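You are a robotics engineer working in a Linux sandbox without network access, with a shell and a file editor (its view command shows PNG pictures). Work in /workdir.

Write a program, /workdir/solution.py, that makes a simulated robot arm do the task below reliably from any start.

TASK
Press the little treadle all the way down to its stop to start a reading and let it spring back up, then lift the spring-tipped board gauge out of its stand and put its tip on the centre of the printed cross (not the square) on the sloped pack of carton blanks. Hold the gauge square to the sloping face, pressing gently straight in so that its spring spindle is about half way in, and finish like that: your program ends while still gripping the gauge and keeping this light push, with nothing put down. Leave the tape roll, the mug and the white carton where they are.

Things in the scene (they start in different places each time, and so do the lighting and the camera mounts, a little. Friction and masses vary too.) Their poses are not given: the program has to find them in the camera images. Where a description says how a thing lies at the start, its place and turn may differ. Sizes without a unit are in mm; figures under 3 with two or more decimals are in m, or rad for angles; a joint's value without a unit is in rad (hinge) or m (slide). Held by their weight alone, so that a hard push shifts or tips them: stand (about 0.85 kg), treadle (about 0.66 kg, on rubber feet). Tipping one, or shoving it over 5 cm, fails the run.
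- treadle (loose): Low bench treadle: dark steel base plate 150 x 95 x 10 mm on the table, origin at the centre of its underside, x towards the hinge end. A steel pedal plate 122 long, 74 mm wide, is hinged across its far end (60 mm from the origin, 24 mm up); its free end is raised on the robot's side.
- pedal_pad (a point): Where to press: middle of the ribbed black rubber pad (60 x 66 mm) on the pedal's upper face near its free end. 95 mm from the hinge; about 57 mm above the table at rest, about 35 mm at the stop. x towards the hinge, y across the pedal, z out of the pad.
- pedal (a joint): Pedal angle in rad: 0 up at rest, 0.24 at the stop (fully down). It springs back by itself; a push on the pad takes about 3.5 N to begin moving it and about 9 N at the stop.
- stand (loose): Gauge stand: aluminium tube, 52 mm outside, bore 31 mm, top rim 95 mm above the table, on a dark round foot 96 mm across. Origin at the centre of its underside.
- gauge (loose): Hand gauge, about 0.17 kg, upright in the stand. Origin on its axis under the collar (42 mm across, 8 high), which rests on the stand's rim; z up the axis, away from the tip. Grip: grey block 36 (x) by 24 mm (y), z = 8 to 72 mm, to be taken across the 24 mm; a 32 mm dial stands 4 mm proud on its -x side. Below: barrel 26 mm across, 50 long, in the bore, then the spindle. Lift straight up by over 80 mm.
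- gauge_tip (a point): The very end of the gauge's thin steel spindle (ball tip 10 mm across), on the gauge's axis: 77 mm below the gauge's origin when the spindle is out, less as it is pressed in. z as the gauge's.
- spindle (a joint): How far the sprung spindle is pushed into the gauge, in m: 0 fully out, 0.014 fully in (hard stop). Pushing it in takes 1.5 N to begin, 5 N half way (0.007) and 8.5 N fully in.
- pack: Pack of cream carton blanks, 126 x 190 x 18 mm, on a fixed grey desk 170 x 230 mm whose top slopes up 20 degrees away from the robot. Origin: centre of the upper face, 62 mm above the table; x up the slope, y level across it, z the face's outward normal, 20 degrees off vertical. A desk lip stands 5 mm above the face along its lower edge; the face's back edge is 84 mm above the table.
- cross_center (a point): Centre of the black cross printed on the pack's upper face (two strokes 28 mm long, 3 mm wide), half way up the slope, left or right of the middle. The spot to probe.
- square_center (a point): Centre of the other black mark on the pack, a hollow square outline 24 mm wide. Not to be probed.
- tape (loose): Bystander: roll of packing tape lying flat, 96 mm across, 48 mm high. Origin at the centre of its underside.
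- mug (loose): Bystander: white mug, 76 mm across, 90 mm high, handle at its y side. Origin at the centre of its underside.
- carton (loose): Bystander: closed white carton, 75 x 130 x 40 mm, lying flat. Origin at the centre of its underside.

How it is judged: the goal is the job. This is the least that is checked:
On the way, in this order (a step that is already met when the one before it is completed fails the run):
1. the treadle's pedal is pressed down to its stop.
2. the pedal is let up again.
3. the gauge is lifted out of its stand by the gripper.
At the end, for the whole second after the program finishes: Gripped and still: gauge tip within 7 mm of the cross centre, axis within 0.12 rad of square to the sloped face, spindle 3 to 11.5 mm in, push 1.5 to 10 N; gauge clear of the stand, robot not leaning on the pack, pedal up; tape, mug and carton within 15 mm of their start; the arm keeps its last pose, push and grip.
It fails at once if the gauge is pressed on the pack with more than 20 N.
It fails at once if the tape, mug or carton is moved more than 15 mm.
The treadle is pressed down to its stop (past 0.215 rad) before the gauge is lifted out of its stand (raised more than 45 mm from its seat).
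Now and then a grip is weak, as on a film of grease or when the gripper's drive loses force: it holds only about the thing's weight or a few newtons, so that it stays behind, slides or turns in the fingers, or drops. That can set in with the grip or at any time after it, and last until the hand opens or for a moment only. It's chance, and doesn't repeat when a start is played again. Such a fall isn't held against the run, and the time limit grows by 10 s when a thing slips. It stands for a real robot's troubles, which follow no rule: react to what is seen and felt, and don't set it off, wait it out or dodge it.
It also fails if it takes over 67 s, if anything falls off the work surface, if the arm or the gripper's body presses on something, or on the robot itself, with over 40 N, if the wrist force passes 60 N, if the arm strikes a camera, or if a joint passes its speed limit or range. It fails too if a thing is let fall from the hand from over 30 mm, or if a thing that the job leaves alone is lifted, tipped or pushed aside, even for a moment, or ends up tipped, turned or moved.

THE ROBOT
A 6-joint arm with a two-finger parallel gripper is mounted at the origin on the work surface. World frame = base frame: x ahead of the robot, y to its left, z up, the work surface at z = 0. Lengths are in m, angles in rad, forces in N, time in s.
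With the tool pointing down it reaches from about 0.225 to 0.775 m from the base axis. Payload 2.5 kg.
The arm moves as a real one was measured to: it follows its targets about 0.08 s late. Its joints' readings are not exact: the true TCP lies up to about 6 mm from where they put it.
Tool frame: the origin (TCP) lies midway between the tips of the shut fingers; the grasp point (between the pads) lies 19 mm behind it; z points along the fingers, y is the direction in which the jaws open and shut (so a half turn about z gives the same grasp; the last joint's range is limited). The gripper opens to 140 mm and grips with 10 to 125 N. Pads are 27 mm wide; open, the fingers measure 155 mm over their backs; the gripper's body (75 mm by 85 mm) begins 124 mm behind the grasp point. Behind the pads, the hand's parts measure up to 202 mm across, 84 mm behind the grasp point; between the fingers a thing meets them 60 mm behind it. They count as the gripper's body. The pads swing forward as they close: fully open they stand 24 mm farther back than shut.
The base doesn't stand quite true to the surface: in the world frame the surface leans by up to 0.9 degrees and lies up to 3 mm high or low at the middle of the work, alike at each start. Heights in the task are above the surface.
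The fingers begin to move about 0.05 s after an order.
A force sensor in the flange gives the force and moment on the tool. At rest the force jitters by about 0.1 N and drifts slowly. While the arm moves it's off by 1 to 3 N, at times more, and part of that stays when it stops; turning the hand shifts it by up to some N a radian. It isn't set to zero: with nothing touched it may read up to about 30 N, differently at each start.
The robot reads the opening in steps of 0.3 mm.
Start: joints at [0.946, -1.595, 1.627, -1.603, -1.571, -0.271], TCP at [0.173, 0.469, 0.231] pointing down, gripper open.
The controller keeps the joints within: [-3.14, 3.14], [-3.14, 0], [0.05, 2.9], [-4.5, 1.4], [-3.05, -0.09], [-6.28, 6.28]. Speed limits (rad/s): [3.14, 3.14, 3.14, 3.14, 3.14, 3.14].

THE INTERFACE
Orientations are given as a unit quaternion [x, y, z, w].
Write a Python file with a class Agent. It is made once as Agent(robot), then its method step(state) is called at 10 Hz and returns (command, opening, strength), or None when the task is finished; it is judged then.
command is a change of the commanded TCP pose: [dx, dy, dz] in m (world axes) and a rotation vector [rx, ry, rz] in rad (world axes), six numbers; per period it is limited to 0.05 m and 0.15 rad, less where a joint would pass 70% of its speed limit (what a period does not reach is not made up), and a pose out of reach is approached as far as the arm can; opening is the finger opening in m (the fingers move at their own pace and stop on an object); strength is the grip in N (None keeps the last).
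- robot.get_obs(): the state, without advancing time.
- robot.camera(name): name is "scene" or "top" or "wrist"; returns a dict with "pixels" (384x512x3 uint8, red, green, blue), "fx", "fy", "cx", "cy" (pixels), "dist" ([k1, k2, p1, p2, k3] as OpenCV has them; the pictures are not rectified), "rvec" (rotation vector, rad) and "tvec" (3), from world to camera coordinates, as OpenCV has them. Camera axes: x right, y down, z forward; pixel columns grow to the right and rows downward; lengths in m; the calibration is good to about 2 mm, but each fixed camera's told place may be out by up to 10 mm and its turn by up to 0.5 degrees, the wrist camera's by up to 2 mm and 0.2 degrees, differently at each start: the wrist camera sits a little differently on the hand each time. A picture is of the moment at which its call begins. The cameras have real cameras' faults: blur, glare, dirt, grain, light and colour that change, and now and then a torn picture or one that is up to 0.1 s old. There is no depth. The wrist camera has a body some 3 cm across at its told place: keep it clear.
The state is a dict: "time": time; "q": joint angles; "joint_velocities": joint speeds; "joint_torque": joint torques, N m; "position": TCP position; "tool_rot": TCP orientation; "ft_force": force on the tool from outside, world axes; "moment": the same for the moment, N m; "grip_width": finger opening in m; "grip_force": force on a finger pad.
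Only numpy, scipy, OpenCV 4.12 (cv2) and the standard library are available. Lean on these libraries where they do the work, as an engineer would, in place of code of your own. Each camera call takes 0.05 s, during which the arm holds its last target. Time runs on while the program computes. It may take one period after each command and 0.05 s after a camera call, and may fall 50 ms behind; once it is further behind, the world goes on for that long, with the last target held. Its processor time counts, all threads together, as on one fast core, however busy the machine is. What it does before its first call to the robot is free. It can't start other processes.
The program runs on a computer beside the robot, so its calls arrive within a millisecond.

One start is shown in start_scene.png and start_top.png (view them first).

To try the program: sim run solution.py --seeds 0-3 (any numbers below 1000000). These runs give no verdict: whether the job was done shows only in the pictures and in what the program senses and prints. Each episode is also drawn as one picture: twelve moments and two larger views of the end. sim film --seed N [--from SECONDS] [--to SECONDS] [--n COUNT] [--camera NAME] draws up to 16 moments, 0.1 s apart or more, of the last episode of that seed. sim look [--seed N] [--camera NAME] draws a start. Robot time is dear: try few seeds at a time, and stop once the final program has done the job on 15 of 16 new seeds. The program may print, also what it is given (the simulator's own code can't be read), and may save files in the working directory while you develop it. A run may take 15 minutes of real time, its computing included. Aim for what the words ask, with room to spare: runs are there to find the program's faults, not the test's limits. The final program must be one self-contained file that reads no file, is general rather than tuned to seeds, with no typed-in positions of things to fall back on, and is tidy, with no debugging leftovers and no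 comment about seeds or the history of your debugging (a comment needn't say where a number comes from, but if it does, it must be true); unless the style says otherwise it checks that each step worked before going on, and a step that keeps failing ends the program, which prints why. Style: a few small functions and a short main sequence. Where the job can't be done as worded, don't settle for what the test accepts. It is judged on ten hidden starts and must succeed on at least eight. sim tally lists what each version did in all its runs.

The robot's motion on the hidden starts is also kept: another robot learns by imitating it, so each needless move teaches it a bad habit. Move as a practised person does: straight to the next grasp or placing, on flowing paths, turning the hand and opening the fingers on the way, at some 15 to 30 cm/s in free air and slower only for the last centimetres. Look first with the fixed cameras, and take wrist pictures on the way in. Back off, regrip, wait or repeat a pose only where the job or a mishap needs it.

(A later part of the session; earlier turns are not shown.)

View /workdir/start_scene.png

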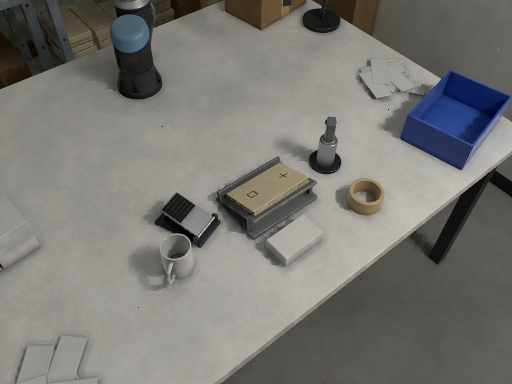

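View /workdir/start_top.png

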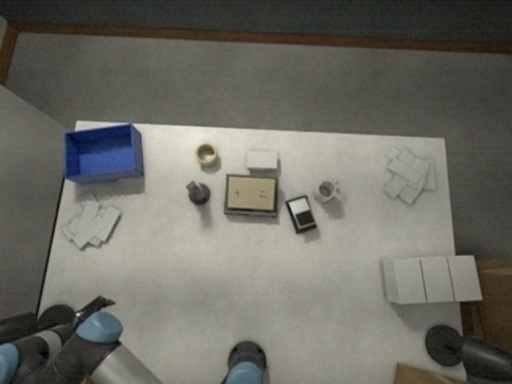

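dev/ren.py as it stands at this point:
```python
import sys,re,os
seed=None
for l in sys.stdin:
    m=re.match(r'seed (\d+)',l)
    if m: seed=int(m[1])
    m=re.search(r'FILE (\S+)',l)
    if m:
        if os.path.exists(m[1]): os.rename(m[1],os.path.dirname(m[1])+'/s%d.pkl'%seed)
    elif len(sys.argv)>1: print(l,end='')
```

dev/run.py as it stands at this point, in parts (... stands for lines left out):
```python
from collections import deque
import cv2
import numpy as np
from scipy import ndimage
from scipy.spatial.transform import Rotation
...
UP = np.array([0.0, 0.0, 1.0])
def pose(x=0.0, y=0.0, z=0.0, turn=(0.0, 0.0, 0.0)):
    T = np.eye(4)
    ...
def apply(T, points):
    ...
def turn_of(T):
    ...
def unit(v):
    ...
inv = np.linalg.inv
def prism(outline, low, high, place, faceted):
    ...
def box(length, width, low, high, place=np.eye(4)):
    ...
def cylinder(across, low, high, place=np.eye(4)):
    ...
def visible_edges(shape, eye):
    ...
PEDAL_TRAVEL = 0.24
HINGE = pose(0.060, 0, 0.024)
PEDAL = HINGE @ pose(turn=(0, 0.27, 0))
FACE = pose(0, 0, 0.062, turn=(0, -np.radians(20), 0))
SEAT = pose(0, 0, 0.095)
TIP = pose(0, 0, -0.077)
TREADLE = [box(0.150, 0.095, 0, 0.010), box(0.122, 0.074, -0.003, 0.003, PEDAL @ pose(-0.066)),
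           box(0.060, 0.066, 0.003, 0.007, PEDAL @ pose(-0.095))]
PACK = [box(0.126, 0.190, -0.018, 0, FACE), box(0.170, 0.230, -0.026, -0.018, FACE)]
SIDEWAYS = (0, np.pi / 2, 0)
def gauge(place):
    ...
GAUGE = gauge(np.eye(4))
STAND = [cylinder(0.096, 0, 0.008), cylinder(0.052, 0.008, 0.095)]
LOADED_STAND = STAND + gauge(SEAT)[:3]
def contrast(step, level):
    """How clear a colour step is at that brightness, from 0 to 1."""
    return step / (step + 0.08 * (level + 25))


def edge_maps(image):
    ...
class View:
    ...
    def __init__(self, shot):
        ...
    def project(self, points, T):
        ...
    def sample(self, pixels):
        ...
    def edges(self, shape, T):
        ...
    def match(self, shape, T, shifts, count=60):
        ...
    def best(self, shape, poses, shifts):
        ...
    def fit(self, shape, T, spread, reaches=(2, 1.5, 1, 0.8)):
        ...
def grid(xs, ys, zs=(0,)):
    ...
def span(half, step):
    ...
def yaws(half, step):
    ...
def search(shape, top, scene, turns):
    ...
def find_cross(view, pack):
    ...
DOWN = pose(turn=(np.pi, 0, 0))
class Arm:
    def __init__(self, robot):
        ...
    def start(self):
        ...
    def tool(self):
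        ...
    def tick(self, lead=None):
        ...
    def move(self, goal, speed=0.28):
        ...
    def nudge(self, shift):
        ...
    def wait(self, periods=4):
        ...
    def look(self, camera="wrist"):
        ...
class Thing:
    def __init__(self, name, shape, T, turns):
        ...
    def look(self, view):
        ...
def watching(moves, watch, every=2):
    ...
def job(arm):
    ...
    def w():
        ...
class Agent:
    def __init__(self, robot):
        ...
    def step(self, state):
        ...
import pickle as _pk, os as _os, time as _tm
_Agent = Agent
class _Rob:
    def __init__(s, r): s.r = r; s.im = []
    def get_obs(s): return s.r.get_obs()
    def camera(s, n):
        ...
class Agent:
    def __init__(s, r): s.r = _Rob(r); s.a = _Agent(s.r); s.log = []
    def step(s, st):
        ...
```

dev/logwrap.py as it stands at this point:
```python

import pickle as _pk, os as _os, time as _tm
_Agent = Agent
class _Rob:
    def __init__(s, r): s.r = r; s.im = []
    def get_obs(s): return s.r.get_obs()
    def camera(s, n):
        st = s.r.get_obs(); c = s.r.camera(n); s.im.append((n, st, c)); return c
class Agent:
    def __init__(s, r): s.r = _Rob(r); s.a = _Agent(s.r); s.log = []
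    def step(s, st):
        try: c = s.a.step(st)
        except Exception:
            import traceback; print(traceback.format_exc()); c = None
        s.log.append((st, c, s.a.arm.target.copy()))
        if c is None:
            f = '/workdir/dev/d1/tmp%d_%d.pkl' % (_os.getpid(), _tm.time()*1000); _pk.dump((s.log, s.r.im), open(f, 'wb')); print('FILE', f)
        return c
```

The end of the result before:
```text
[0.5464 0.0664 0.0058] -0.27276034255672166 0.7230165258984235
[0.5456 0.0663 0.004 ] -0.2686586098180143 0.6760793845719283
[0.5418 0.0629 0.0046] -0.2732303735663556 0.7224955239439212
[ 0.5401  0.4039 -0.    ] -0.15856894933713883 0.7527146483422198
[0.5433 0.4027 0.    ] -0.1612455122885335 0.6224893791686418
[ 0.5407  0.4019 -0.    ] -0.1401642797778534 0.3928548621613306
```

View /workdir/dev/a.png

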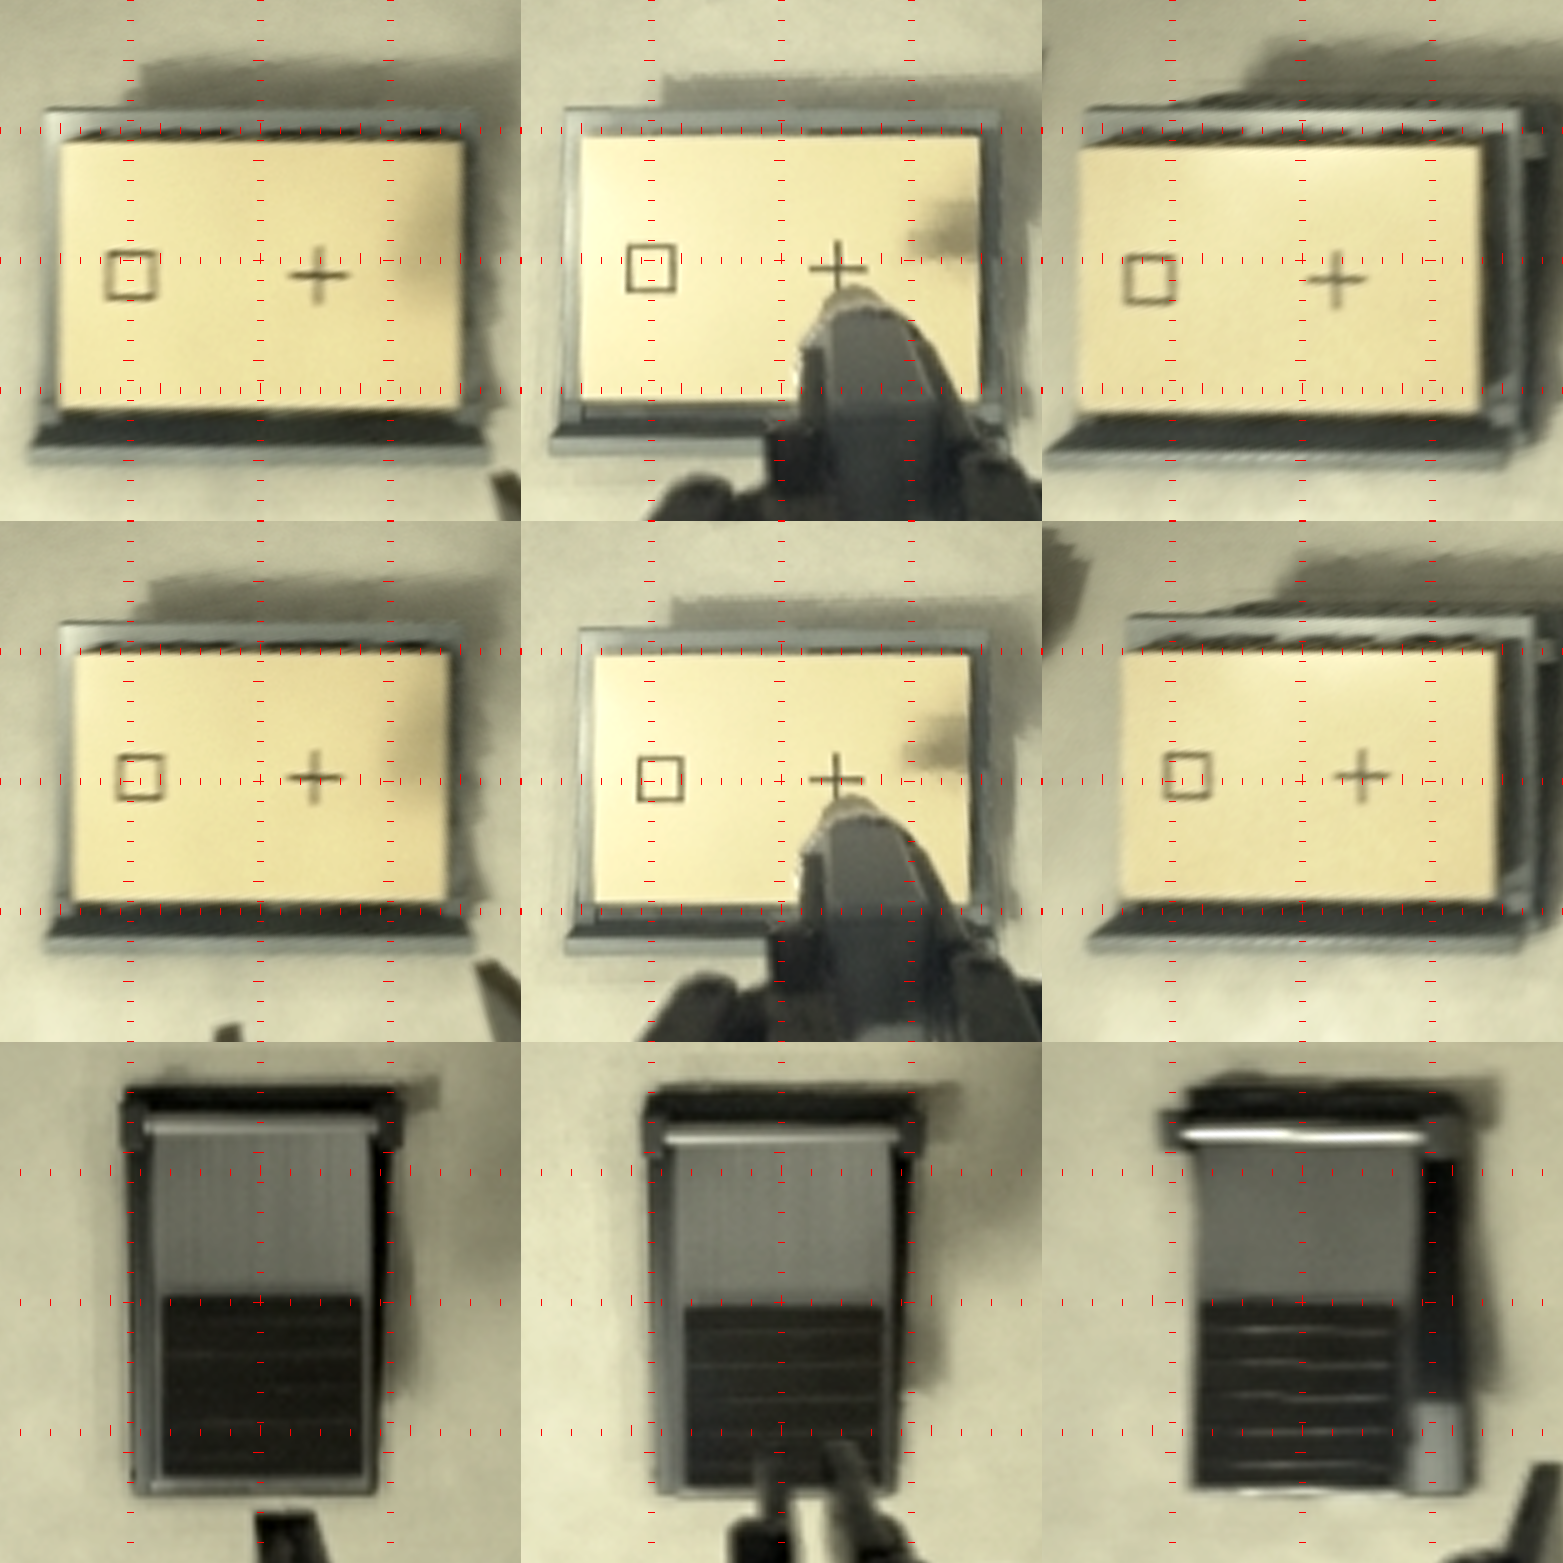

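```bash
cd /workdir; cat > solution.py <<'E'
"""Press the treadle, lift the gauge out of its stand and hold it on the printed cross.

Things are found by laying the edges of simple solid models on the edges in the pictures: first
with the two fixed cameras, then with the wrist camera on the way in. Both pushes end by feel.
"""
from collections import deque

import cv2
import numpy as np
from numpy.linalg import inv, norm
from scipy import ndimage
from scipy.spatial.transform import Rotation

cv2.setNumThreads(1)
X, Y, Z = np.eye(3)


class Failed(Exception):
    """The job cannot go on."""


class Slipped(Exception):
    """The gauge is not where it should be; it can be tried again."""


# ---------------------------------------------------------------- poses (4 x 4 matrices)

def pose(x=0.0, y=0.0, z=0.0, turn=(0.0, 0.0, 0.0)):
    T = np.eye(4)
    T[:3, :3] = cv2.Rodrigues(np.asarray(turn, float))[0]
    T[:3, 3] = x, y, z
    return T


def apply(T, points):
    return points @ T[:3, :3].T + T[:3, 3]


def turn_of(T):
    return Rotation.from_matrix(T[:3, :3]).as_rotvec()


def middle(poses):
    """Median of poses that lie close together."""
    steps = [inv(poses[-1]) @ T for T in poses]
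    step = np.median([np.r_[T[:3, 3], turn_of(T)] for T in steps], 0)
    return poses[-1] @ pose(*step[:3], turn=step[3:])


def span(half, step):
    return np.arange(-round(half / step), round(half / step) + 1) * step


def turns(axis, half, step):
    return [pose(turn=angle * axis) for angle in span(half, step)]


def grid(xs, ys, zs=(0,)):
    return np.stack(np.meshgrid(xs, ys, zs, indexing="ij"), -1).reshape(-1, 3)


# ---------------------------------------------------------------- shapes (lists of convex solids)

def prism(outline, low, high, place, sharp):
    """A solid as its bounding planes and the short pieces of its edges. A piece is a row of
    [middle, extent, normal of one face, normal of the other face, whether the edge is sharp]."""
    corners = np.c_[outline, np.zeros(len(outline))]
    sides = np.roll(corners, -1, 0) - corners
    normals = np.cross(sides, Z) / norm(sides, axis=1)[:, None]
    pieces = []
    for corner, side, normal, previous in zip(corners, sides, normals, np.roll(normals, 1, 0)):
        for z, edge, other, crease in ((low, side, -Z, 1), (high, side, Z, 1), (low, (high - low) * Z, previous, sharp)):
            count = int(np.clip(norm(edge) / 0.003, 1, 30))
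            vectors = np.array([edge / count, normal, other]) @ place[:3, :3].T
            pieces += [np.r_[apply(place, corner + z * Z + (k + 0.5) / count * edge), vectors.ravel(), crease]
                       for k in range(count)]
    planes = np.vstack([np.c_[normals, -(normals * corners).sum(1)], np.r_[Z, -high], np.r_[-Z, low]])
    return planes @ inv(place), np.array(pieces)


def box(length, width, low, high, place=pose()):
    return prism(np.array([[1, 1], [-1, 1], [-1, -1], [1, -1]]) * [length / 2, width / 2], low, high, place, True)


def cylinder(across, low, high, place=pose()):
    angles = np.linspace(0, 2 * np.pi, 24, endpoint=False)
    return prism(np.c_[np.cos(angles), np.sin(angles)] * across / 2, low, high, place, False)


def treadle_shape(pedal):
    return [box(0.150, 0.095, 0, 0.010), box(0.122, 0.074, -0.002, 0.004, pedal @ pose(-0.061)),
            box(0.060, 0.066, 0.004, 0.008, pedal @ pose(-0.090))]


def gauge_shape(place):
    """Grip block, collar, dial, barrel and spindle."""
    return [box(0.036, 0.024, 0.008, 0.072, place), cylinder(0.042, 0, 0.008, place),
            cylinder(0.032, -0.022, -0.018, place @ pose(z=0.052, turn=Y * np.pi / 2)),
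            cylinder(0.026, -0.050, 0, place), cylinder(0.008, -0.077, -0.050, place)]


def visible_edges(shape, eye, screens):
    """Middles and extents of the edge pieces seen from eye, past the shape itself and further solids."""
    pieces = np.vstack([edges for _, edges in shape])
    one, other = (((eye - pieces[:, :3]) * pieces[:, k:k + 3]).sum(1) > 0 for k in (6, 9))
    pieces = pieces[(one != other) | (one & (pieces[:, 12] > 0))]
    for planes in [planes for planes, _ in shape] + screens:
        outside = pieces[:, :3] @ planes[:, :3].T + planes[:, 3] + 0.0003
        rate = (eye - pieces[:, :3]) @ planes[:, :3].T + 1e-12
        enter = np.where(rate < 0, -outside / rate, 0).max(1)
        leave = np.where(rate > 0, -outside / rate, 1).min(1)
        pieces = pieces[enter >= leave]
    return pieces[:, :3], pieces[:, 3:6]


PEDAL_UP = pose(0.060, 0, 0.024, turn=Y * 0.28)             # in the treadle's frame
PEDAL_DOWN = PEDAL_UP @ pose(turn=Y * -0.24)
PAD = np.array([-0.090, 0, 0.008])                          # in the pedal's frame
FACE = pose(z=0.062, turn=Y * np.radians(-20))              # in the desk's frame
SEAT = pose(z=0.095)                                        # of the gauge, in the stand's frame
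TIP = pose(z=-0.077)                                        # in the gauge's frame
DOWN = pose(turn=X * np.pi)                                 # the hand pointing down

TREADLE, PRESSED_TREADLE = treadle_shape(PEDAL_UP), treadle_shape(PEDAL_DOWN)
DESK = [box(0.126, 0.190, -0.018, 0, FACE), box(0.152, 0.216, -0.026, -0.018, FACE),
        box(0.008, 0.212, -0.018, 0.005, FACE @ pose(-0.081))]
PACK_FACE = [box(0.126, 0.190, -0.0001, 0, FACE)]
GAUGE = gauge_shape(pose())
STAND = [cylinder(0.096, 0, 0.008), cylinder(0.052, 0.008, 0.095)]
LOADED_STAND = STAND + gauge_shape(SEAT)[:3]
FINGER = [box(0.027, 0.008, -0.070, 0, pose(y=0.004)), box(0.038, 0.070, -0.150, -0.066, pose(y=0.037))]


# ---------------------------------------------------------------- pictures

def contrast(step, level):
    """How clear a colour step is at that brightness, from 0 to 1."""
    return step / (step + 0.08 * (level + 25))


def edge_maps(image):
    """Clearness of the edges in each of 8 directions, one map below the other."""
    gx, gy = (cv2.Sobel(image, cv2.CV_32F, *order, scale=1 / 8) for order in ((1, 0), (0, 1)))
    xx, xy, yy, level = (cv2.transform(v, np.full((1, 3), 1 / 3)) for v in (gx * gx, gx * gy, gy * gy, image))
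    clear = contrast(np.sqrt(xx + yy), level) / (xx + yy + 1)
    doubled = np.arange(8, dtype=np.float32) * np.pi / 4
    maps = [clear * np.maximum((xx - yy) * np.cos(a) + 2 * xy * np.sin(a), 0) for a in doubled]
    return cv2.GaussianBlur(np.vstack(maps), (0, 0), 0.8)


class View:
    """One picture, its camera, and where the hand was when it was taken."""

    def __init__(self, shot, tool, opening):
        self.focal, self.centre = np.array([shot["fx"], shot["fy"]]), np.array([shot["cx"], shot["cy"]])
        self.from_world = pose(*shot["tvec"], turn=shot["rvec"])
        lens = np.vstack([np.c_[np.diag(self.focal), self.centre], Z])
        pixels = cv2.undistort(shot["pixels"], lens, shot["dist"]) if np.any(shot["dist"]) else shot["pixels"]
        self.image = cv2.GaussianBlur(np.float32(pixels), (0, 0), 0.6)
        self.maps = edge_maps(self.image)
        self.tool = tool
        self.fingers = [planes @ inv(tool @ pose(turn=Z * side) @ pose(y=opening / 2 + 0.001))
                        for planes, _ in FINGER for side in (0, np.pi)]

    def project(self, points, T):
        p = apply(self.from_world @ T, points)
        return p[:, :2] / np.maximum(p[:, 2:], 0.01) * self.focal + self.centre

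    def sample(self, pixels):
        return cv2.remap(self.image, np.float32(pixels), None, cv2.INTER_LINEAR, borderMode=cv2.BORDER_REPLICATE)

    def edges(self, shape, T, count):
        """Points spread evenly over what is seen of a shape's edges at pose T: in the shape's
        frame, as pixels, and the edges' normals in the picture."""
        points, extents = visible_edges(shape, inv(self.from_world @ T)[:3, 3], [f @ T for f in self.fingers])
        if len(points) == 0:
            points, extents = np.zeros((1, 3)), 0.001 * X[None]
        along = self.project(points + extents, T) - self.project(points, T)
        lengths = norm(along, axis=1) + 1e-9
        some = np.searchsorted(lengths.cumsum(), (np.arange(count) + 0.5) / count * lengths.sum())
        return points[some], self.project(points[some], T), along[some, ::-1] * [-1, 1] / lengths[some, None]

    def match(self, shape, T, shifts, count=100):
        """How well a shape's edges lie on the picture's (0 to 1), at pose T moved by each of shifts."""
        points, _, normals = self.edges(shape, T, count)
        rows = np.round(np.arctan2(normals[:, 1], normals[:, 0]) * 8 / np.pi) % 8 * len(self.image)
        p = np.float32(apply(self.from_world @ T, points).T)[:, :, None]
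        p = p + np.float32(self.from_world[:3, :3] @ shifts.T)[:, None]
        u, v = (p[k] / p[2] * float(self.focal[k]) + float(self.centre[k]) for k in (0, 1))
        v = np.clip(v, 0, len(self.image) - 1) + np.float32(rows)[:, None]
        return cv2.remap(self.maps, u, v, cv2.INTER_LINEAR).mean(0)

    def best(self, shape, poses, shifts):
        """The best match among poses, each moved by each of shifts."""
        scores = np.array([self.match(shape, T, shifts) for T in poses])
        k, i = np.unravel_index(scores.argmax(), scores.shape)
        return pose(*shifts[i]) @ poses[k]

    def nearest_edges(self, pixels, normals, reach):
        """Offset of the picture's edge along each normal, and its weight (0 to 1)."""
        offsets = span(2 * reach + 1.5, 0.5)
        line = self.sample(pixels[:, None] + offsets[:, None] * normals[:, None])
        step = norm(line[:, 2:] - line[:, :-2], axis=2) / np.sqrt(3)
        left, peak, right = step[:, :-2], step[:, 1:-1], step[:, 2:]
        where = offsets[2:-2] + 0.25 * np.clip((right - left) / np.maximum(2 * peak - left - right, 1e-3), -1, 1)
        weight = contrast(peak, line[:, 2:-2].mean(2)) * (peak > left) * (peak >= right)
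        weight = weight * np.exp(-0.5 * (where / reach) ** 2)
        chosen = np.arange(len(pixels)), weight.argmax(1)
        return where[chosen], weight[chosen]

    def fit(self, shape, T, spread):
        """Move pose T until the shape's edges lie on the picture's; spread is how far it may be out
        along and about its own axes. Returns the pose and how clearly it is seen (0 to 1)."""
        moved, stiffness = np.zeros(6), 1 / np.maximum(spread, 1e-6)
        for reach in (2, 1.5, 1, 0.8):
            points, pixels, normals = self.edges(shape, T, 150)
            offsets, weights = self.nearest_edges(pixels, normals, reach)
            slopes = np.array([((self.project(points, T @ pose(*d[:3], turn=d[3:])) - pixels) * normals).sum(1)
                               for d in 1e-4 * np.eye(6)]).T / 1e-4
            change = np.linalg.lstsq(np.vstack([slopes * weights[:, None], np.diag(stiffness)]),
                                     np.r_[offsets * weights, -moved * stiffness], rcond=None)[0]
            T, moved = T @ pose(*change[:3], turn=change[3:]), moved + change
        return T, weights.mean()


def search(shape, views, placings):
    """The best match for a shape anywhere within reach in front of the robot. The second view
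    may be out by some 2 cm against the first. Returns the pose and its score (0 to 1)."""
    cell, ahead = 0.006, 0.52
    xs, ys = span(0.25, cell), span(0.12, cell)
    strips, total = span(0.5, len(ys) * cell), 0
    for view, slack in zip(views, (1, 7)):
        scores = [np.hstack([view.match(shape, pose(ahead, y) @ T, grid(xs, ys), 50).reshape(len(xs), -1)
                             for y in strips]) for T in placings]
        total = total + ndimage.maximum_filter(np.array(scores), (1, slack, slack)) / 2
    k, i, j = np.unravel_index(total.argmax(), total.shape)
    return pose(ahead + xs[i], strips[0] + ys[0] + j * cell) @ placings[k], total.max()


# ---------------------------------------------------------------- things

NEARBY = grid(span(0.03, 0.003), span(0.03, 0.003))


class Thing:
    """Something on the table, whose pose gets sharper with each wrist picture."""

    def __init__(self, name, shape, T, yaws):
        self.name, self.shape, self.pose, self.yaws, self.seen = name, shape, T, yaws, []

    def see(self, view):
        T = view.best(self.shape, [self.pose @ yaw for yaw in self.yaws], NEARBY)
        T, clear = view.fit(self.shape, T, [0.01, 0.01, 0.005, 0, 0, 0.2])
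        print(self.name, (T[:3, 3] * 1000).round(1), turn_of(T)[2].round(3), round(clear, 2))  # DEBUG
        if clear < 0.25:
            return None
        self.seen.append(T)
        self.pose = middle(self.seen[-3:])
        return T

    def check_seen(self):
        if not self.seen:
            raise Failed(f"the wrist camera does not see the {self.name}")


class Pack(Thing):
    """The pack, and the place of the cross on its face."""

    def __init__(self, T):
        super().__init__("pack", PACK_FACE, T, turns(Z, 0.05, 0.05))
        self.crosses = []

    def see(self, view):
        T = super().see(view)
        if T is None:
            return
        xs, ys = span(0.030, 0.001), span(0.095, 0.001)
        face = view.sample(view.project(grid(xs, ys), T @ FACE).reshape(len(xs), -1, 2)).mean(2)
        a, b = np.abs(np.mgrid[-18:19, -18:19])
        cross = cv2.GaussianBlur(np.float32((np.minimum(a, b) > 1) | (np.maximum(a, b) > 14)), (0, 0), 1.5)
        score = cv2.matchTemplate(face, cross, cv2.TM_CCOEFF_NORMED)
        if score.max() > 0.75:
            i, j = ndimage.center_of_mass(np.maximum(score - 0.9 * score.max(), 0))
            self.crosses.append(pose(xs[18] + 0.001 * i, ys[18] + 0.001 * j))
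            print('   cross', (self.crosses[-1][:2, 3] * 1000).round(1), score.max().round(2))  # DEBUG

    @property
    def cross(self):
        return self.pose @ FACE @ (middle(self.crosses[-3:]) if self.crosses else pose())


class Grip:
    """The gauge's pose in the hand's frame."""

    def __init__(self, held):
        self.held, self.seen = held, []

    def measure(self, view):
        """What one picture says; between the pads the gauge can only slide, and turn about y."""
        spread = [0.002, 0.002, 0.002, 0, 0.015, 0]
        T, clear = view.fit(GAUGE, view.tool @ self.held, spread)
        pads = pose(z=-0.025)
        turned = [view.tool @ pads @ turn @ inv(pads) @ self.held for turn in turns(Y, 0.35, 0.05)]
        slides = grid(span(0.008, 0.001), [0], np.arange(-0.060, 0.060, 0.003) - self.held[2, 3] + 0.06) @ view.tool[:3, :3].T
        moved, clearer = view.fit(GAUGE, view.best(GAUGE, turned, slides), 2 * np.array(spread))
        print('   held', *['%s %s %.2f' % (((inv(view.tool) @ G @ TIP)[:3, 3] * 1000).round(1), turn_of(DOWN @ inv(view.tool) @ G).round(3), q) for G, q in ((T, clear), (moved, clearer))])  # DEBUG
        return inv(view.tool) @ (moved if clearer > clear + 0.06 else T)

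    def see(self, view):
        self.measure(view)


# ---------------------------------------------------------------- the arm

class Arm:
    """Moves are generators of commands. A lead point runs along straight lines and the hand
    follows the mean of its last four poses, which rounds corners and eases starts and stops."""

    def __init__(self, robot):
        self.robot, self.opening, self.strength = robot, 0.14, 60.0
        self.forces = deque(maxlen=7)
        self.sense(robot.get_obs())
        self.target = self.tool
        self.halt()

    def sense(self, state):
        self.state = state
        self.tool = pose(*state["position"], turn=Rotation.from_quat(state["tool_rot"]).as_rotvec())
        self.forces.append(state["ft_force"])

    def look(self, camera="wrist"):
        return View(self.robot.camera(camera), self.tool, self.state["grip_width"])

    def halt(self):
        self.leads = deque([self.target] * 4, maxlen=4)

    def step(self, goal, speed):
        """One period's command on the way to goal."""
        lead = self.leads[-1]
        shift, turn = (goal - lead)[:3, 3], turn_of(goal @ inv(lead))
        periods = max(norm(shift) / (0.1 * speed), norm(turn) / 0.12, 1)
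        self.leads.append(pose(*lead[:3, 3] + shift / periods, turn=turn / periods) @ pose(turn=turn_of(lead)))
        self.arrived = periods == 1
        mean = np.mean(self.leads, 0)
        old, self.target = self.target, pose(*mean[:3, 3], turn=turn_of(mean))
        return np.r_[(self.target - old)[:3, 3], turn_of(self.target @ inv(old))], self.opening, self.strength

    def move(self, goal, speed=0.29, watch=lambda: None):
        """Lead the hand to goal(), which may shift as watch(), called every other period, sees more."""
        for period in range(100):
            yield self.step(goal(), speed)
            if period % 2:
                watch()
            if self.arrived:
                return

    def wait(self, periods):
        for _ in range(periods):
            yield self.step(self.leads[-1], 1)

    def near(self, thing, distance):
        return norm((self.tool - thing.pose)[:2, 3]) < distance

    def glance(self, *things):
        """Take a wrist picture if one of the things is close enough to gain by it."""
        close = [thing for thing in things if self.near(thing, 0.15)]
        if close:
            view = self.look()
            for thing in close:
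                thing.see(view)


# ---------------------------------------------------------------- the job

def survey(arm):
    """Find the treadle, the stand with its gauge and the pack with the fixed cameras."""
    views = arm.look("top"), arm.look("scene")
    found = [search(shape, views, yaws) for shape, yaws in
             ((TREADLE, turns(Z, 1.05, 0.15)), (STAND, [pose()]), (DESK, turns(Z, 0.6, 0.1)))]
    print([round(s, 2) for _, s in found])  # DEBUG
    treadle, stand, desk = (T for T, _ in found)
    stand = max((stand @ yaw for yaw in turns(Z, 1.5, 0.1)),
                key=lambda T: sum(view.match(LOADED_STAND, T, NEARBY).max() for view in views))
    return (Thing("treadle", TREADLE, treadle, turns(Z, 0.08, 0.08)),
            Thing("gauge", LOADED_STAND, stand, turns(Z, 0.8, 0.16)), Pack(desk))


def press_treadle(arm, treadle):
    def on_pad(pedal, above=0.0):
        return treadle.pose @ pose(*apply(pedal, PAD) + above * Z) @ DOWN

    arm.opening = 0.0
    yield from arm.move(lambda: on_pad(PEDAL_UP, 0.145), watch=lambda: arm.glance(treadle))
    yield from arm.move(lambda: on_pad(PEDAL_UP, 0.020), 0.2, lambda: arm.glance(treadle))
    treadle.check_seen()
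    stop, zero = on_pad(PEDAL_DOWN), np.median(arm.forces, 0)
    while (arm.state["ft_force"] - zero)[2] < 13:
        left = (arm.leads[-1] - stop)[2, 3]
        if left < -0.015:
            raise Failed("the pedal's stop is not felt")
        goal = stop if left > 0.002 else pose(z=-0.02) @ stop
        yield arm.step(goal, np.clip(4 * (left - 0.003), 0.01, 0.1))
    arm.halt()
    print('stop at', (arm.tool - stop)[2, 3])  # DEBUG
    if (arm.tool - stop)[2, 3] > 0.010:
        raise Failed("the pedal is blocked before its stop")
    yield from arm.move(lambda: on_pad(PEDAL_UP, 0.075), 0.25)
    view = arm.look()
    print('up/down', [view.match(s, treadle.pose, grid(span(.006, .002), span(.006, .002), span(.02, .004))).max() for s in (TREADLE, PRESSED_TREADLE)])  # DEBUG


def take_from_stand(arm, stand, pack):
    def over(height):
        return stand.pose @ SEAT @ pose(z=0.012 + height) @ DOWN

    arm.opening = 0.065
    yield from arm.move(lambda: over(0.115), watch=lambda: arm.glance(stand, pack))
    yield from arm.move(lambda: over(0.04), 0.16, lambda: arm.glance(stand))
    stand.check_seen()
    yield from arm.move(lambda: over(0), 0.1, lambda: arm.glance(stand))
    yield from arm.wait(2)
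    arm.opening = 0.0
    yield from arm.wait(4)
    return Grip(inv(arm.tool) @ stand.pose @ SEAT)


def lift(arm, grip):
    tip = arm.tool @ grip.held @ TIP
    top = pose(z=0.135 - tip[2, 3]) @ arm.target
    yield from arm.move(lambda: top, 0.2, lambda: grip.see(arm.look()))


def probe(arm, grip, pack):
    def tip():
        return inv(pack.cross) @ arm.tool @ grip.held @ TIP

    spin = min(turns(Z, np.pi, 0.05), key=lambda turn: norm(turn_of(inv(turn) @ tip())))

    def aim(gap):
        return pack.cross @ spin @ pose(z=gap) @ inv(grip.held @ TIP)

    def watch():
        view = arm.look()
        grip.see(view)
        if arm.near(pack, 0.2):
            pack.see(view)

    yield from arm.move(lambda: aim(0.055), watch=watch)
    yield from arm.move(lambda: aim(0.014), 0.1, watch)
    goal, guesses, pushes = -0.007, [], []
    for period in range(80):
        yield arm.step(aim(goal), 0.025)
        gap = tip()[2, 3]
        if period == 0 or gap > 0.005:
            zero = np.median(arm.forces, 0)
            if period % 2:
                watch()
        pushes.append((arm.state["ft_force"] - zero) @ pack.cross[:3, 2])
        if pushes[-1] > 2.5:
            guesses.append(gap - (5 - pushes[-1]) / 500)
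            goal = np.mean(guesses[-4:])
        elif gap < goal + 0.003:
            goal -= 0.001
        if len(guesses) >= 4 and abs(gap - goal) < 0.0007:
            break
    yield from arm.wait(3)
    watch()
    print('END tip', (tip()[:3, 3] * 1000).round(1), 'push', ((arm.state["ft_force"] - zero) @ pack.cross[:3, 2]).round(2), np.round(pushes, 1))  # DEBUG


def job(arm):
    treadle, stand, pack = survey(arm)
    yield from press_treadle(arm, treadle)
    grip = yield from take_from_stand(arm, stand, pack)
    yield from lift(arm, grip)
    yield from probe(arm, grip, pack)


class Agent:
    def __init__(self, robot):
        self.arm = Arm(robot)
        self.job = job(self.arm)

    def step(self, state):
        self.arm.sense(state)
        try:
            return next(self.job, None)
        except Failed as reason:
            print(f"Stopped: {reason}.")
            return None
E
sed -i "s/        s.log.append((st, c, s.a.arm.target.copy()))/        s.log.append((st, c, s.a.arm.target.copy()))\n        if c is None:\n            for _n in ('wrist','scene','scene','scene'): s.r.camera(_n)/" dev/logwrap.py
cat > dev/go.sh <<'E'
cd /workdir; cat solution.py dev/logwrap.py $2 > dev/run.py; sim run dev/run.py --seeds $1 | python3 dev/ren.py v
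E
bash dev/go.sh 2-5
```

```text
seed 2: ran (16.03 s, 0.78 s of it while the program computed)
  peaks (forces smoothed over 0.04 s; joint_speed as a share of its limit): {'wrist_N': 19.74, 'joint_speed': 0.35}
  printed:
    [np.float32(0.54), np.float32(0.46), np.float32(0.45)]
    treadle [ 4.940e+02  2.484e+02 -4.000e-01] -0.697 0.58
    treadle [493.7 248.3  -1. ] -0.692 0.52
    treadle [493.9 248.   -2. ] -0.69 0.55
    treadle [492.9 248.7  -0.9] -0.684 0.6
    treadle [492.8 248.4  -1.2] -0.688 0.6
    stop at 0.0022273136860918308
    up/down [np.float32(0.563212), np.float32(0.5302972)]
    pack [599.7 -34.1   5.5] -0.229 0.7
       cross [ -0.7 -38.7] 0.98
    pack [599.  -35.3   5.6] -0.228 0.69
       cross [ -0.9 -38.5] 0.97
    pack [598.  -36.5   4.6] -0.228 0.68
       cross [ -0.8 -38.2] 0.97
    pack [596.9 -37.6   3.2] -0.229 0.69
       cross [ -0.5 -38.2] 0.96
    pack [596.  -38.5   2.1] -0.231 0.68
       cross [ -0.5 -38. ] 0.96
    gauge [ 585.5 -374.5    1.8] 0.509 0.42
    gauge [ 584.7 -375.2    3.3] 0.484 0.44
    gauge [ 5.832e+02 -3.762e+02 -4.000e-01] 0.309 0.48
    gauge [ 582.9 -376.1   -0.6] 0.309 0.52
    gauge [ 582.4 -375.9   -1.6] 0.333 0.52
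    gauge [ 582.  -375.6   -0.9] 0.301 0.5
    gauge [ 5.820e+02 -3.754e+02 -4.000e-01] 0.294 0.47
       held [-0.5  0.2 90.6] [ 0.002 -0.007 -0.   ] 0.35 [23.3  0.1 89.6] [ 0.002 -0.191 -0.   ] 0.34
       held [-0.8  0.1 90.3] [ 0.002 -0.003 -0.   ] 0.40 [ 9.8  0.3 95.9] [ 0.002 -0.111 -0.   ] 0.40
       held [-0.9  0.1 90.5] [ 0.002 -0.003 -0.   ] 0.35 [-13.1   0.8 176.6] [ 0.002  0.063 -0.   ] 0.38
       held [ 0.1 -0.1 90.1] [ 0.002 -0.009 -0.   ] 0.34 [  5.6   0.5 147.3] [ 0.002  0.009 -0.   ] 0.32
       held [-1.5 -0.  90.8] [ 0.002 -0.    -0.   ] 0.35 [-2.5  0.4 94.4] [ 0.002 -0.009 -0.   ] 0.37
       held [-1.2  0.  90.6] [ 0.002 -0.002 -0.   ] 0.35 [-2.1  0.3 93.6] [ 0.002 -0.009 -0.   ] 0.35
       held [-1.2  0.  90.5] [ 0.002 -0.001 -0.   ] 0.37 [-1.5  0.1 91.9] [ 0.002 -0.005 -0.   ] 0.37
    pack [596.  -39.5   2.4] -0.227 0.69
       cross [ -1.  -37.8] 0.97
       held [-0.6  0.1 90.5] [ 0.002 -0.005 -0.   ] 0.36 [-6.3  0.4 75.2] [ 0.002  0.106 -0.   ] 0.36
    pack [596.9 -38.6   4.2] -0.226 0.74
       cross [ -0.9 -38.3] 0.96
       held [-1.1  0.1 90.6] [ 0.002 -0.002 -0.   ] 0.37 [-1.9  0.4 93.6] [ 0.002 -0.01  -0.   ] 0.39
    pack [597.6 -37.7   3.9] -0.227 0.71
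       cross [ -0.4 -38.3] 0.95
       held [-0.1  0.2 90.6] [ 0.002 -0.01  -0.   ] 0.39 [ 1.6  0.7 96.9] [ 0.002 -0.053 -0.   ] 0.46
    pack [597.7 -37.6   3.7] -0.228 0.72
       held [-0.9  0.2 90.8] [ 0.002 -0.004 -0.   ] 0.40 [-1.6  0.5 94.2] [ 0.002 -0.015 -0.   ] 0.43
    pack [597.7 -37.6   3.8] -0.229 0.73
       held [ 0.1  0.2 90.4] [ 0.002 -0.01  -0.   ] 0.37 [ 0.   0.5 94.5] [ 0.002 -0.029 -0.   ] 0.42
    pack [597.6 -37.5   3.6] -0.228 0.72
       held [-0.9  0.2 90.6] [ 0.002 -0.004 -0.   ] 0.38 [-0.8  0.4 92.6] [ 0.002 -0.015 -0.   ] 0.39
    pack [597.4 -37.5   3.5] -0.228 0.74
    END tip [  0.1  -0.  -13. ] push 5.15 [ 0.9 -1.3  0.6 -0.8  0.2 -0.4 -0.6 -0.5 -0.1 -0.4  2.3  2.3  2.5  2.6
      3.7  4.   4.7  5. ]
seed 3: ran (17.01 s, 0.86 s of it while the program computed)
  peaks (forces smoothed over 0.04 s; joint_speed as a share of its limit): {'wrist_N': 19.93, 'joint_speed': 0.31}
  printed:
    [np.float32(0.54), np.float32(0.45), np.float32(0.44)]
    treadle [ 438.6 -222.5    1.8] -0.182 0.57
    treadle [ 438.  -223.2    0.5] -0.188 0.58
    treadle [ 437.3 -223.1    1. ] -0.183 0.68
    treadle [ 4.366e+02 -2.230e+02  1.000e-01] -0.182 0.66
    treadle [ 436.2 -222.9    1.2] -0.181 0.66
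    stop at 0.0019743382541961008
    up/down [np.float32(0.6471119), np.float32(0.5975901)]
    pack [522.9  29.6   9.1] 0.067 0.65
       cross [ -1.6 -59.5] 0.92
    pack [524.8  30.6   9.9] 0.069 0.67
       cross [ -2.4 -59.3] 0.94
    pack [526.5  32.5  10.6] 0.067 0.64
       cross [ -2.8 -59.6] 0.94
    pack [528.3  33.5  13. ] 0.065 0.55
       cross [ -3.  -58.2] 0.93
    pack [529.6  45.7   7.6] 0.069 0.61
       cross [ -1.  -61.1] 0.93
    gauge [ 5.436e+02  3.858e+02 -3.000e-01] 0.09 0.46
    gauge [5.444e+02 3.853e+02 5.000e-01] 0.097 0.49
    gauge [5.448e+02 3.853e+02 1.000e-01] 0.085 0.54
    gauge [5.449e+02 3.852e+02 4.000e-01] 0.083 0.54
    gauge [544.5 384.7  -1.1] 0.104 0.53
    gauge [5.447e+02 3.845e+02 5.000e-01] 0.149 0.51
       held [ 0.5  0.3 91.1] [-0.    -0.008  0.   ] 0.36 [24.9  0.5 91.4] [-0.    -0.205  0.   ] 0.37
       held [-0.7  0.3 91.2] [-0.  0.  0.] 0.41 [11.3  0.8 96.1] [-0.    -0.114  0.   ] 0.43
       held [-0.5  0.2 91.3] [-0.    -0.002  0.   ] 0.38 [-12.2   1.3 179.1] [-0.     0.054  0.   ] 0.40
       held [-0.2  0.3 91. ] [-0.    -0.003  0.   ] 0.37 [-0.8  0.6 94.7] [-0.    -0.014  0.   ] 0.39
       held [-0.6  0.1 91. ] [-0. -0.  0.] 0.36 [-1.   0.4 94.1] [-0.   -0.01  0.  ] 0.38
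       held [-0.7  0.3 90.9] [-0.     0.001  0.   ] 0.39 [-1.4  0.7 94.8] [-0.   -0.01  0.  ] 0.42
       held [-0.7  0.3 90.8] [-0.     0.002  0.   ] 0.38 [  2.5   1.  100.3] [-0.    -0.065  0.   ] 0.40
    pack [530.4  36.2   8.7] 0.065 0.6
       cross [ -4.3 -61.7] 0.93
       held [-0.6  0.3 90.9] [-0.  0.  0.] 0.37 [  2.6   1.1 100.5] [-0.    -0.068  0.   ] 0.42
    pack [542.   34.1  10.9] 0.067 0.58
       held [-0.9  0.4 91. ] [-0.     0.002  0.   ] 0.37 [ -1.9   1.1 103.3] [-0.    -0.047  0.   ] 0.44
    pack [527.   31.6   7.2] 0.066 0.68
       cross [ -3.  -60.6] 0.94
       held [-0.9  1.8 89. ] [-0.     0.004  0.   ] 0.15 [-46.4   1.3  72.1] [-0.     0.332  0.   ] 0.29
    pack [525.5  30.5   7.5] 0.066 0.7
       cross [ -2.1 -60.2] 0.96
       held [-0.1  0.3 90.7] [-0.    -0.002  0.   ] 0.34 [  0.    1.2 102.3] [-0.    -0.057  0.   ] 0.42
    pack [522.6  28.5   6.1] 0.069 0.76
       held [-0.2  0.4 90.9] [-0.    -0.002  0.   ] 0.37 [  0.8   1.2 102. ] [-0.    -0.061  0.   ] 0.46
    pack [522.4  28.4   4.9] 0.07 0.75
       held [-0.2  0.6 90.8] [-0.    -0.002  0.   ] 0.38 [  1.    1.2 102.4] [-0.    -0.064  0.   ] 0.47
    pack [522.3  28.5   4.6] 0.069 0.74
       held [-0.4  0.5 90.9] [-0. -0.  0.] 0.38 [  0.8   1.2 102.4] [-0.    -0.063  0.   ] 0.46
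    pack [522.2  28.6   4.6] 0.07 0.73
       held [-0.3  0.5 91. ] [-0.    -0.002  0.   ] 0.38 [  1.    1.2 102.1] [-0.    -0.063  0.   ] 0.47
    pack [522.2  28.5   4.4] 0.069 0.74
       held [-0.7  0.5 91. ] [-0.     0.001  0.   ] 0.39 [  1.    1.1 101.1] [-0.    -0.061  0.   ] 0.44
    pack [522.1  28.5   4.4] 0.07 0.74
    END tip [ 0.2  0.  -8.2] push 5.02 [ 0.4 -0.8 -0.  -0.4 -0.3 -0.1 -0.  -0.2  1.8  2.8  3.3  4.4  4.8]
seed 4: ran (15.04 s, 0.79 s of it while the program computed)
  peaks (forces smoothed over 0.04 s; joint_speed as a share of its limit): {'wrist_N': 22.61, 'joint_speed': 0.41}
  printed:
    [np.float32(0.53), np.float32(0.4), np.float32(0.44)]
    treadle [535.1 331.9  -1.4] 0.448 0.61
    treadle [534.  330.4  -3.6] 0.457 0.63
    treadle [533.3 329.7  -5. ] 0.461 0.72
    treadle [532.9 329.3  -5.1] 0.456 0.74
    stop at 0.005401748924566879
    up/down [np.float32(0.6312476), np.float32(0.6020229)]
    pack [561.3 -77.5   2.3] -0.235 0.68
       cross [ -0.1 -43.4] 0.93
    pack [560.2 -78.3   1.2] -0.234 0.73
       cross [ -0.4 -43.9] 0.93
    pack [559.3 -79.    2.6] -0.237 0.72
       cross [  0.2 -42.8] 0.88
    pack [558.2 -80.    2.1] -0.239 0.65
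       cross [ -0.3 -42.8] 0.92
    pack [560.3 -92.    2.6] -0.258 0.63
    gauge [ 6.150e+02 -3.588e+02  6.000e-01] -0.378 0.43
    gauge [ 6.143e+02 -3.591e+02  5.000e-01] -0.426 0.43
    gauge [ 613.1 -359.2    1.7] -0.664 0.5
    gauge [ 612.3 -358.5   -1.8] -0.474 0.53
    gauge [ 611.9 -358.3   -0.8] -0.476 0.51
    gauge [ 611.6 -358.1   -1.2] -0.474 0.53
       held [-0.7  0.  91. ] [ 0.001 -0.006 -0.   ] 0.40 [-2.6  0.6 94.6] [ 0.001 -0.005 -0.   ] 0.39
       held [-1.   0.5 91.2] [ 0.001 -0.004 -0.   ] 0.44 [-2.2  0.9 94.7] [ 0.001 -0.008 -0.   ] 0.45
       held [-0.8  0.4 91.2] [ 0.001 -0.006 -0.   ] 0.41 [-21.6   1.8 177.7] [ 0.001  0.154 -0.   ] 0.38
       held [-0.7  0.2 90.6] [ 0.001 -0.004 -0.   ] 0.39 [-2.7  0.6 94.4] [ 0.001 -0.002 -0.   ] 0.40
       held [-1.2  0.2 90.9] [ 0.001 -0.001 -0.   ] 0.42 [-2.   0.6 94.1] [ 0.001 -0.007 -0.   ] 0.42
       held [-1.2  0.2 90.9] [ 0.001 -0.001 -0.   ] 0.42 [-1.8  0.4 93. ] [ 0.001 -0.006 -0.   ] 0.42
    pack [555.6 -82.4   1.7] -0.236 0.64
       held [-1.2  0.1 91.1] [ 0.001 -0.003 -0.   ] 0.36 [-2.5  0.5 94.8] [ 0.001 -0.008 -0.   ] 0.38
    pack [556.7 -80.8  -1.1] -0.234 0.57
       cross [ -0.6 -42.6] 0.86
       held [-1.5  0.3 91.4] [ 0.001 -0.003 -0.   ] 0.39 [-3.   0.8 95.9] [ 0.001 -0.009 -0.   ] 0.39
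    pack [ 5.583e+02 -8.030e+01  1.000e-01] -0.229 0.61
       held [-0.6  0.2 91.3] [ 0.001 -0.008 -0.   ] 0.40 [-1.4  0.6 95.4] [ 0.001 -0.018 -0.   ] 0.42
    pack [558.9 -79.6   0.7] -0.233 0.67
       held [-0.5  0.3 91.4] [ 0.001 -0.009 -0.   ] 0.38 [-3.3  0.8 97. ] [ 0.001 -0.01  -0.   ] 0.41
    pack [558.6 -79.5   1.3] -0.233 0.7
       held [-1.2  0.1 91.6] [ 0.001 -0.005 -0.   ] 0.40 [-3.7  0.8 97.8] [ 0.001 -0.011 -0.   ] 0.44
    pack [558.5 -79.6   1.8] -0.233 0.68
       held [-1.4  0.3 91.9] [ 0.001 -0.005 -0.   ] 0.40 [-4.1  0.7 97.4] [ 0.001 -0.006 -0.   ] 0.42
    pack [558.5 -79.5   1.7] -0.234 0.69
       held [-1.3  0.3 92. ] [ 0.001 -0.007 -0.   ] 0.41 [-3.5  0.7 97.2] [ 0.001 -0.01  -0.   ] 0.43
    pack [558.4 -79.5   1.6] -0.233 0.67
    END tip [-0.1  0.  -8.8] push 5.4 [-0.7 -0.5  0.2 -0.5 -0.  -0.7  0.9 -0.4  2.3  3.6  4.1  3.8  4.4  4.7
      5.2]
seed 5: ran (16.54 s, 0.79 s of it while the program computed)
  peaks (forces smoothed over 0.04 s; joint_speed as a share of its limit): {'wrist_N': 21.79, 'joint_speed': 0.38}
  printed:
    [np.float32(0.52), np.float32(0.41), np.float32(0.49)]
    treadle [ 503.3 -410.9    2.6] -0.218 0.58
    treadle [ 502.4 -411.8    1.3] -0.209 0.6
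    treadle [ 5.039e+02 -4.187e+02  3.000e-01] -0.226 0.63
    treadle [ 500.  -411.1    1.7] -0.204 0.69
    treadle [ 499.9 -410.9    0.7] -0.2 0.65
    stop at 0.0026045188514015535
    up/down [np.float32(0.6594285), np.float32(0.62874556)]
    pack [655.6  38.6   2. ] -0.109 0.76
       cross [ 0.1 40.6] 0.96
    pack [656.4  39.3   2.9] -0.112 0.77
       cross [-0.  40.3] 0.96
    pack [657.2  40.3   3.1] -0.113 0.77
       cross [-0.1 40. ] 0.96
    gauge [588.2 258.2   6. ] -1.129 0.44
    pack [657.9  41.3   2.7] -0.114 0.77
       cross [-0.2 39.7] 0.92
    gauge [588.6 260.3   6.9] -1.425 0.44
    gauge [587.8 261.4   3.2] -0.842 0.5
    gauge [588.1 261.2   1.8] -0.816 0.52
    gauge [587.9 261.6  -0.9] -0.846 0.51
    gauge [587.9 261.6  -1. ] -0.823 0.53
    gauge [587.7 261.3  -2.7] -0.802 0.51
    gauge [587.7 261.2  -2.2] -0.811 0.52
       held [ 0.6  0.7 88.7] [-0.    -0.006  0.   ] 0.29 [ -3.2   0.8 101.3] [-0.     0.004  0.   ] 0.39
       held [-0.1  0.3 89.9] [-0.     0.013  0.   ] 0.25 [ -6.3   0.8 108.4] [-0.    0.03  0.  ] 0.36
       held [ 1.1  0.6 90. ] [-0.     0.003  0.   ] 0.29 [  3.    1.4 115.7] [-0.    -0.069  0.   ] 0.39
       held [ 0.8  0.8 89.7] [-0.     0.003  0.   ] 0.24 [  4.6   1.5 114.9] [-0.    -0.077  0.   ] 0.39
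       held [ 1.5  0.5 90. ] [-0.     0.001  0.   ] 0.27 [ -1.4   1.1 108. ] [-0.    -0.002  0.   ] 0.40
    pack [659.1  40.4   5. ] -0.11 0.73
       held [ 1.1  0.7 89.5] [-0.    -0.003  0.   ] 0.23 [ -6.8   1.  109.8] [-0.    0.03  0.  ] 0.39
    pack [657.8  38.9   5.8] -0.111 0.74
       held [ 1.8  1.3 89.2] [-0.    -0.009  0.   ] 0.28 [ -2.2   1.5 109.6] [-0.    -0.003  0.   ] 0.45
    pack [656.6  37.9   4.5] -0.112 0.74
       held [ 2.1  0.8 89.4] [-0.    -0.013  0.   ] 0.30 [ -1.5   1.5 110.1] [-0.   -0.01  0.  ] 0.46
    pack [656.4  37.8   3.6] -0.111 0.75
       held [ 1.5  0.9 89.4] [-0.    -0.009  0.   ] 0.26 [ -2.1   1.6 110.5] [-0.    -0.007  0.   ] 0.43
    pack [656.4  37.7   3.4] -0.112 0.76
       held [ 1.6  0.8 89.8] [-0.    -0.006  0.   ] 0.30 [ -2.    1.5 110.4] [-0.    -0.007  0.   ] 0.42
    pack [656.3  37.7   3.4] -0.112 0.77
       held [ 1.3  1.1 89.9] [-0.    -0.002  0.   ] 0.34 [ -2.3   1.6 109.7] [-0.    -0.004  0.   ] 0.47
    pack [656.2  37.6   3.3] -0.112 0.76
       held [ 1.3  1.  90. ] [-0.  0.  0.] 0.30 [ -1.9   1.5 110.5] [-0.    -0.008  0.   ] 0.41
    pack [656.2  37.6   3.1] -0.112 0.76
    END tip [0.4 0.2 3.5] push 5.87 [-0.1 -0.4  0.   2.3  2.6  3.5  4.6  4.9]
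seed 2 drawn, picture: /workdir/pics/film_33_2.png
seed 3 drawn, picture: /workdir/pics/film_33_3.png
seed 4 drawn, picture: /workdir/pics/film_33_4.png
seed 5 drawn, picture: /workdir/pics/film_33_5.png
4 run
```

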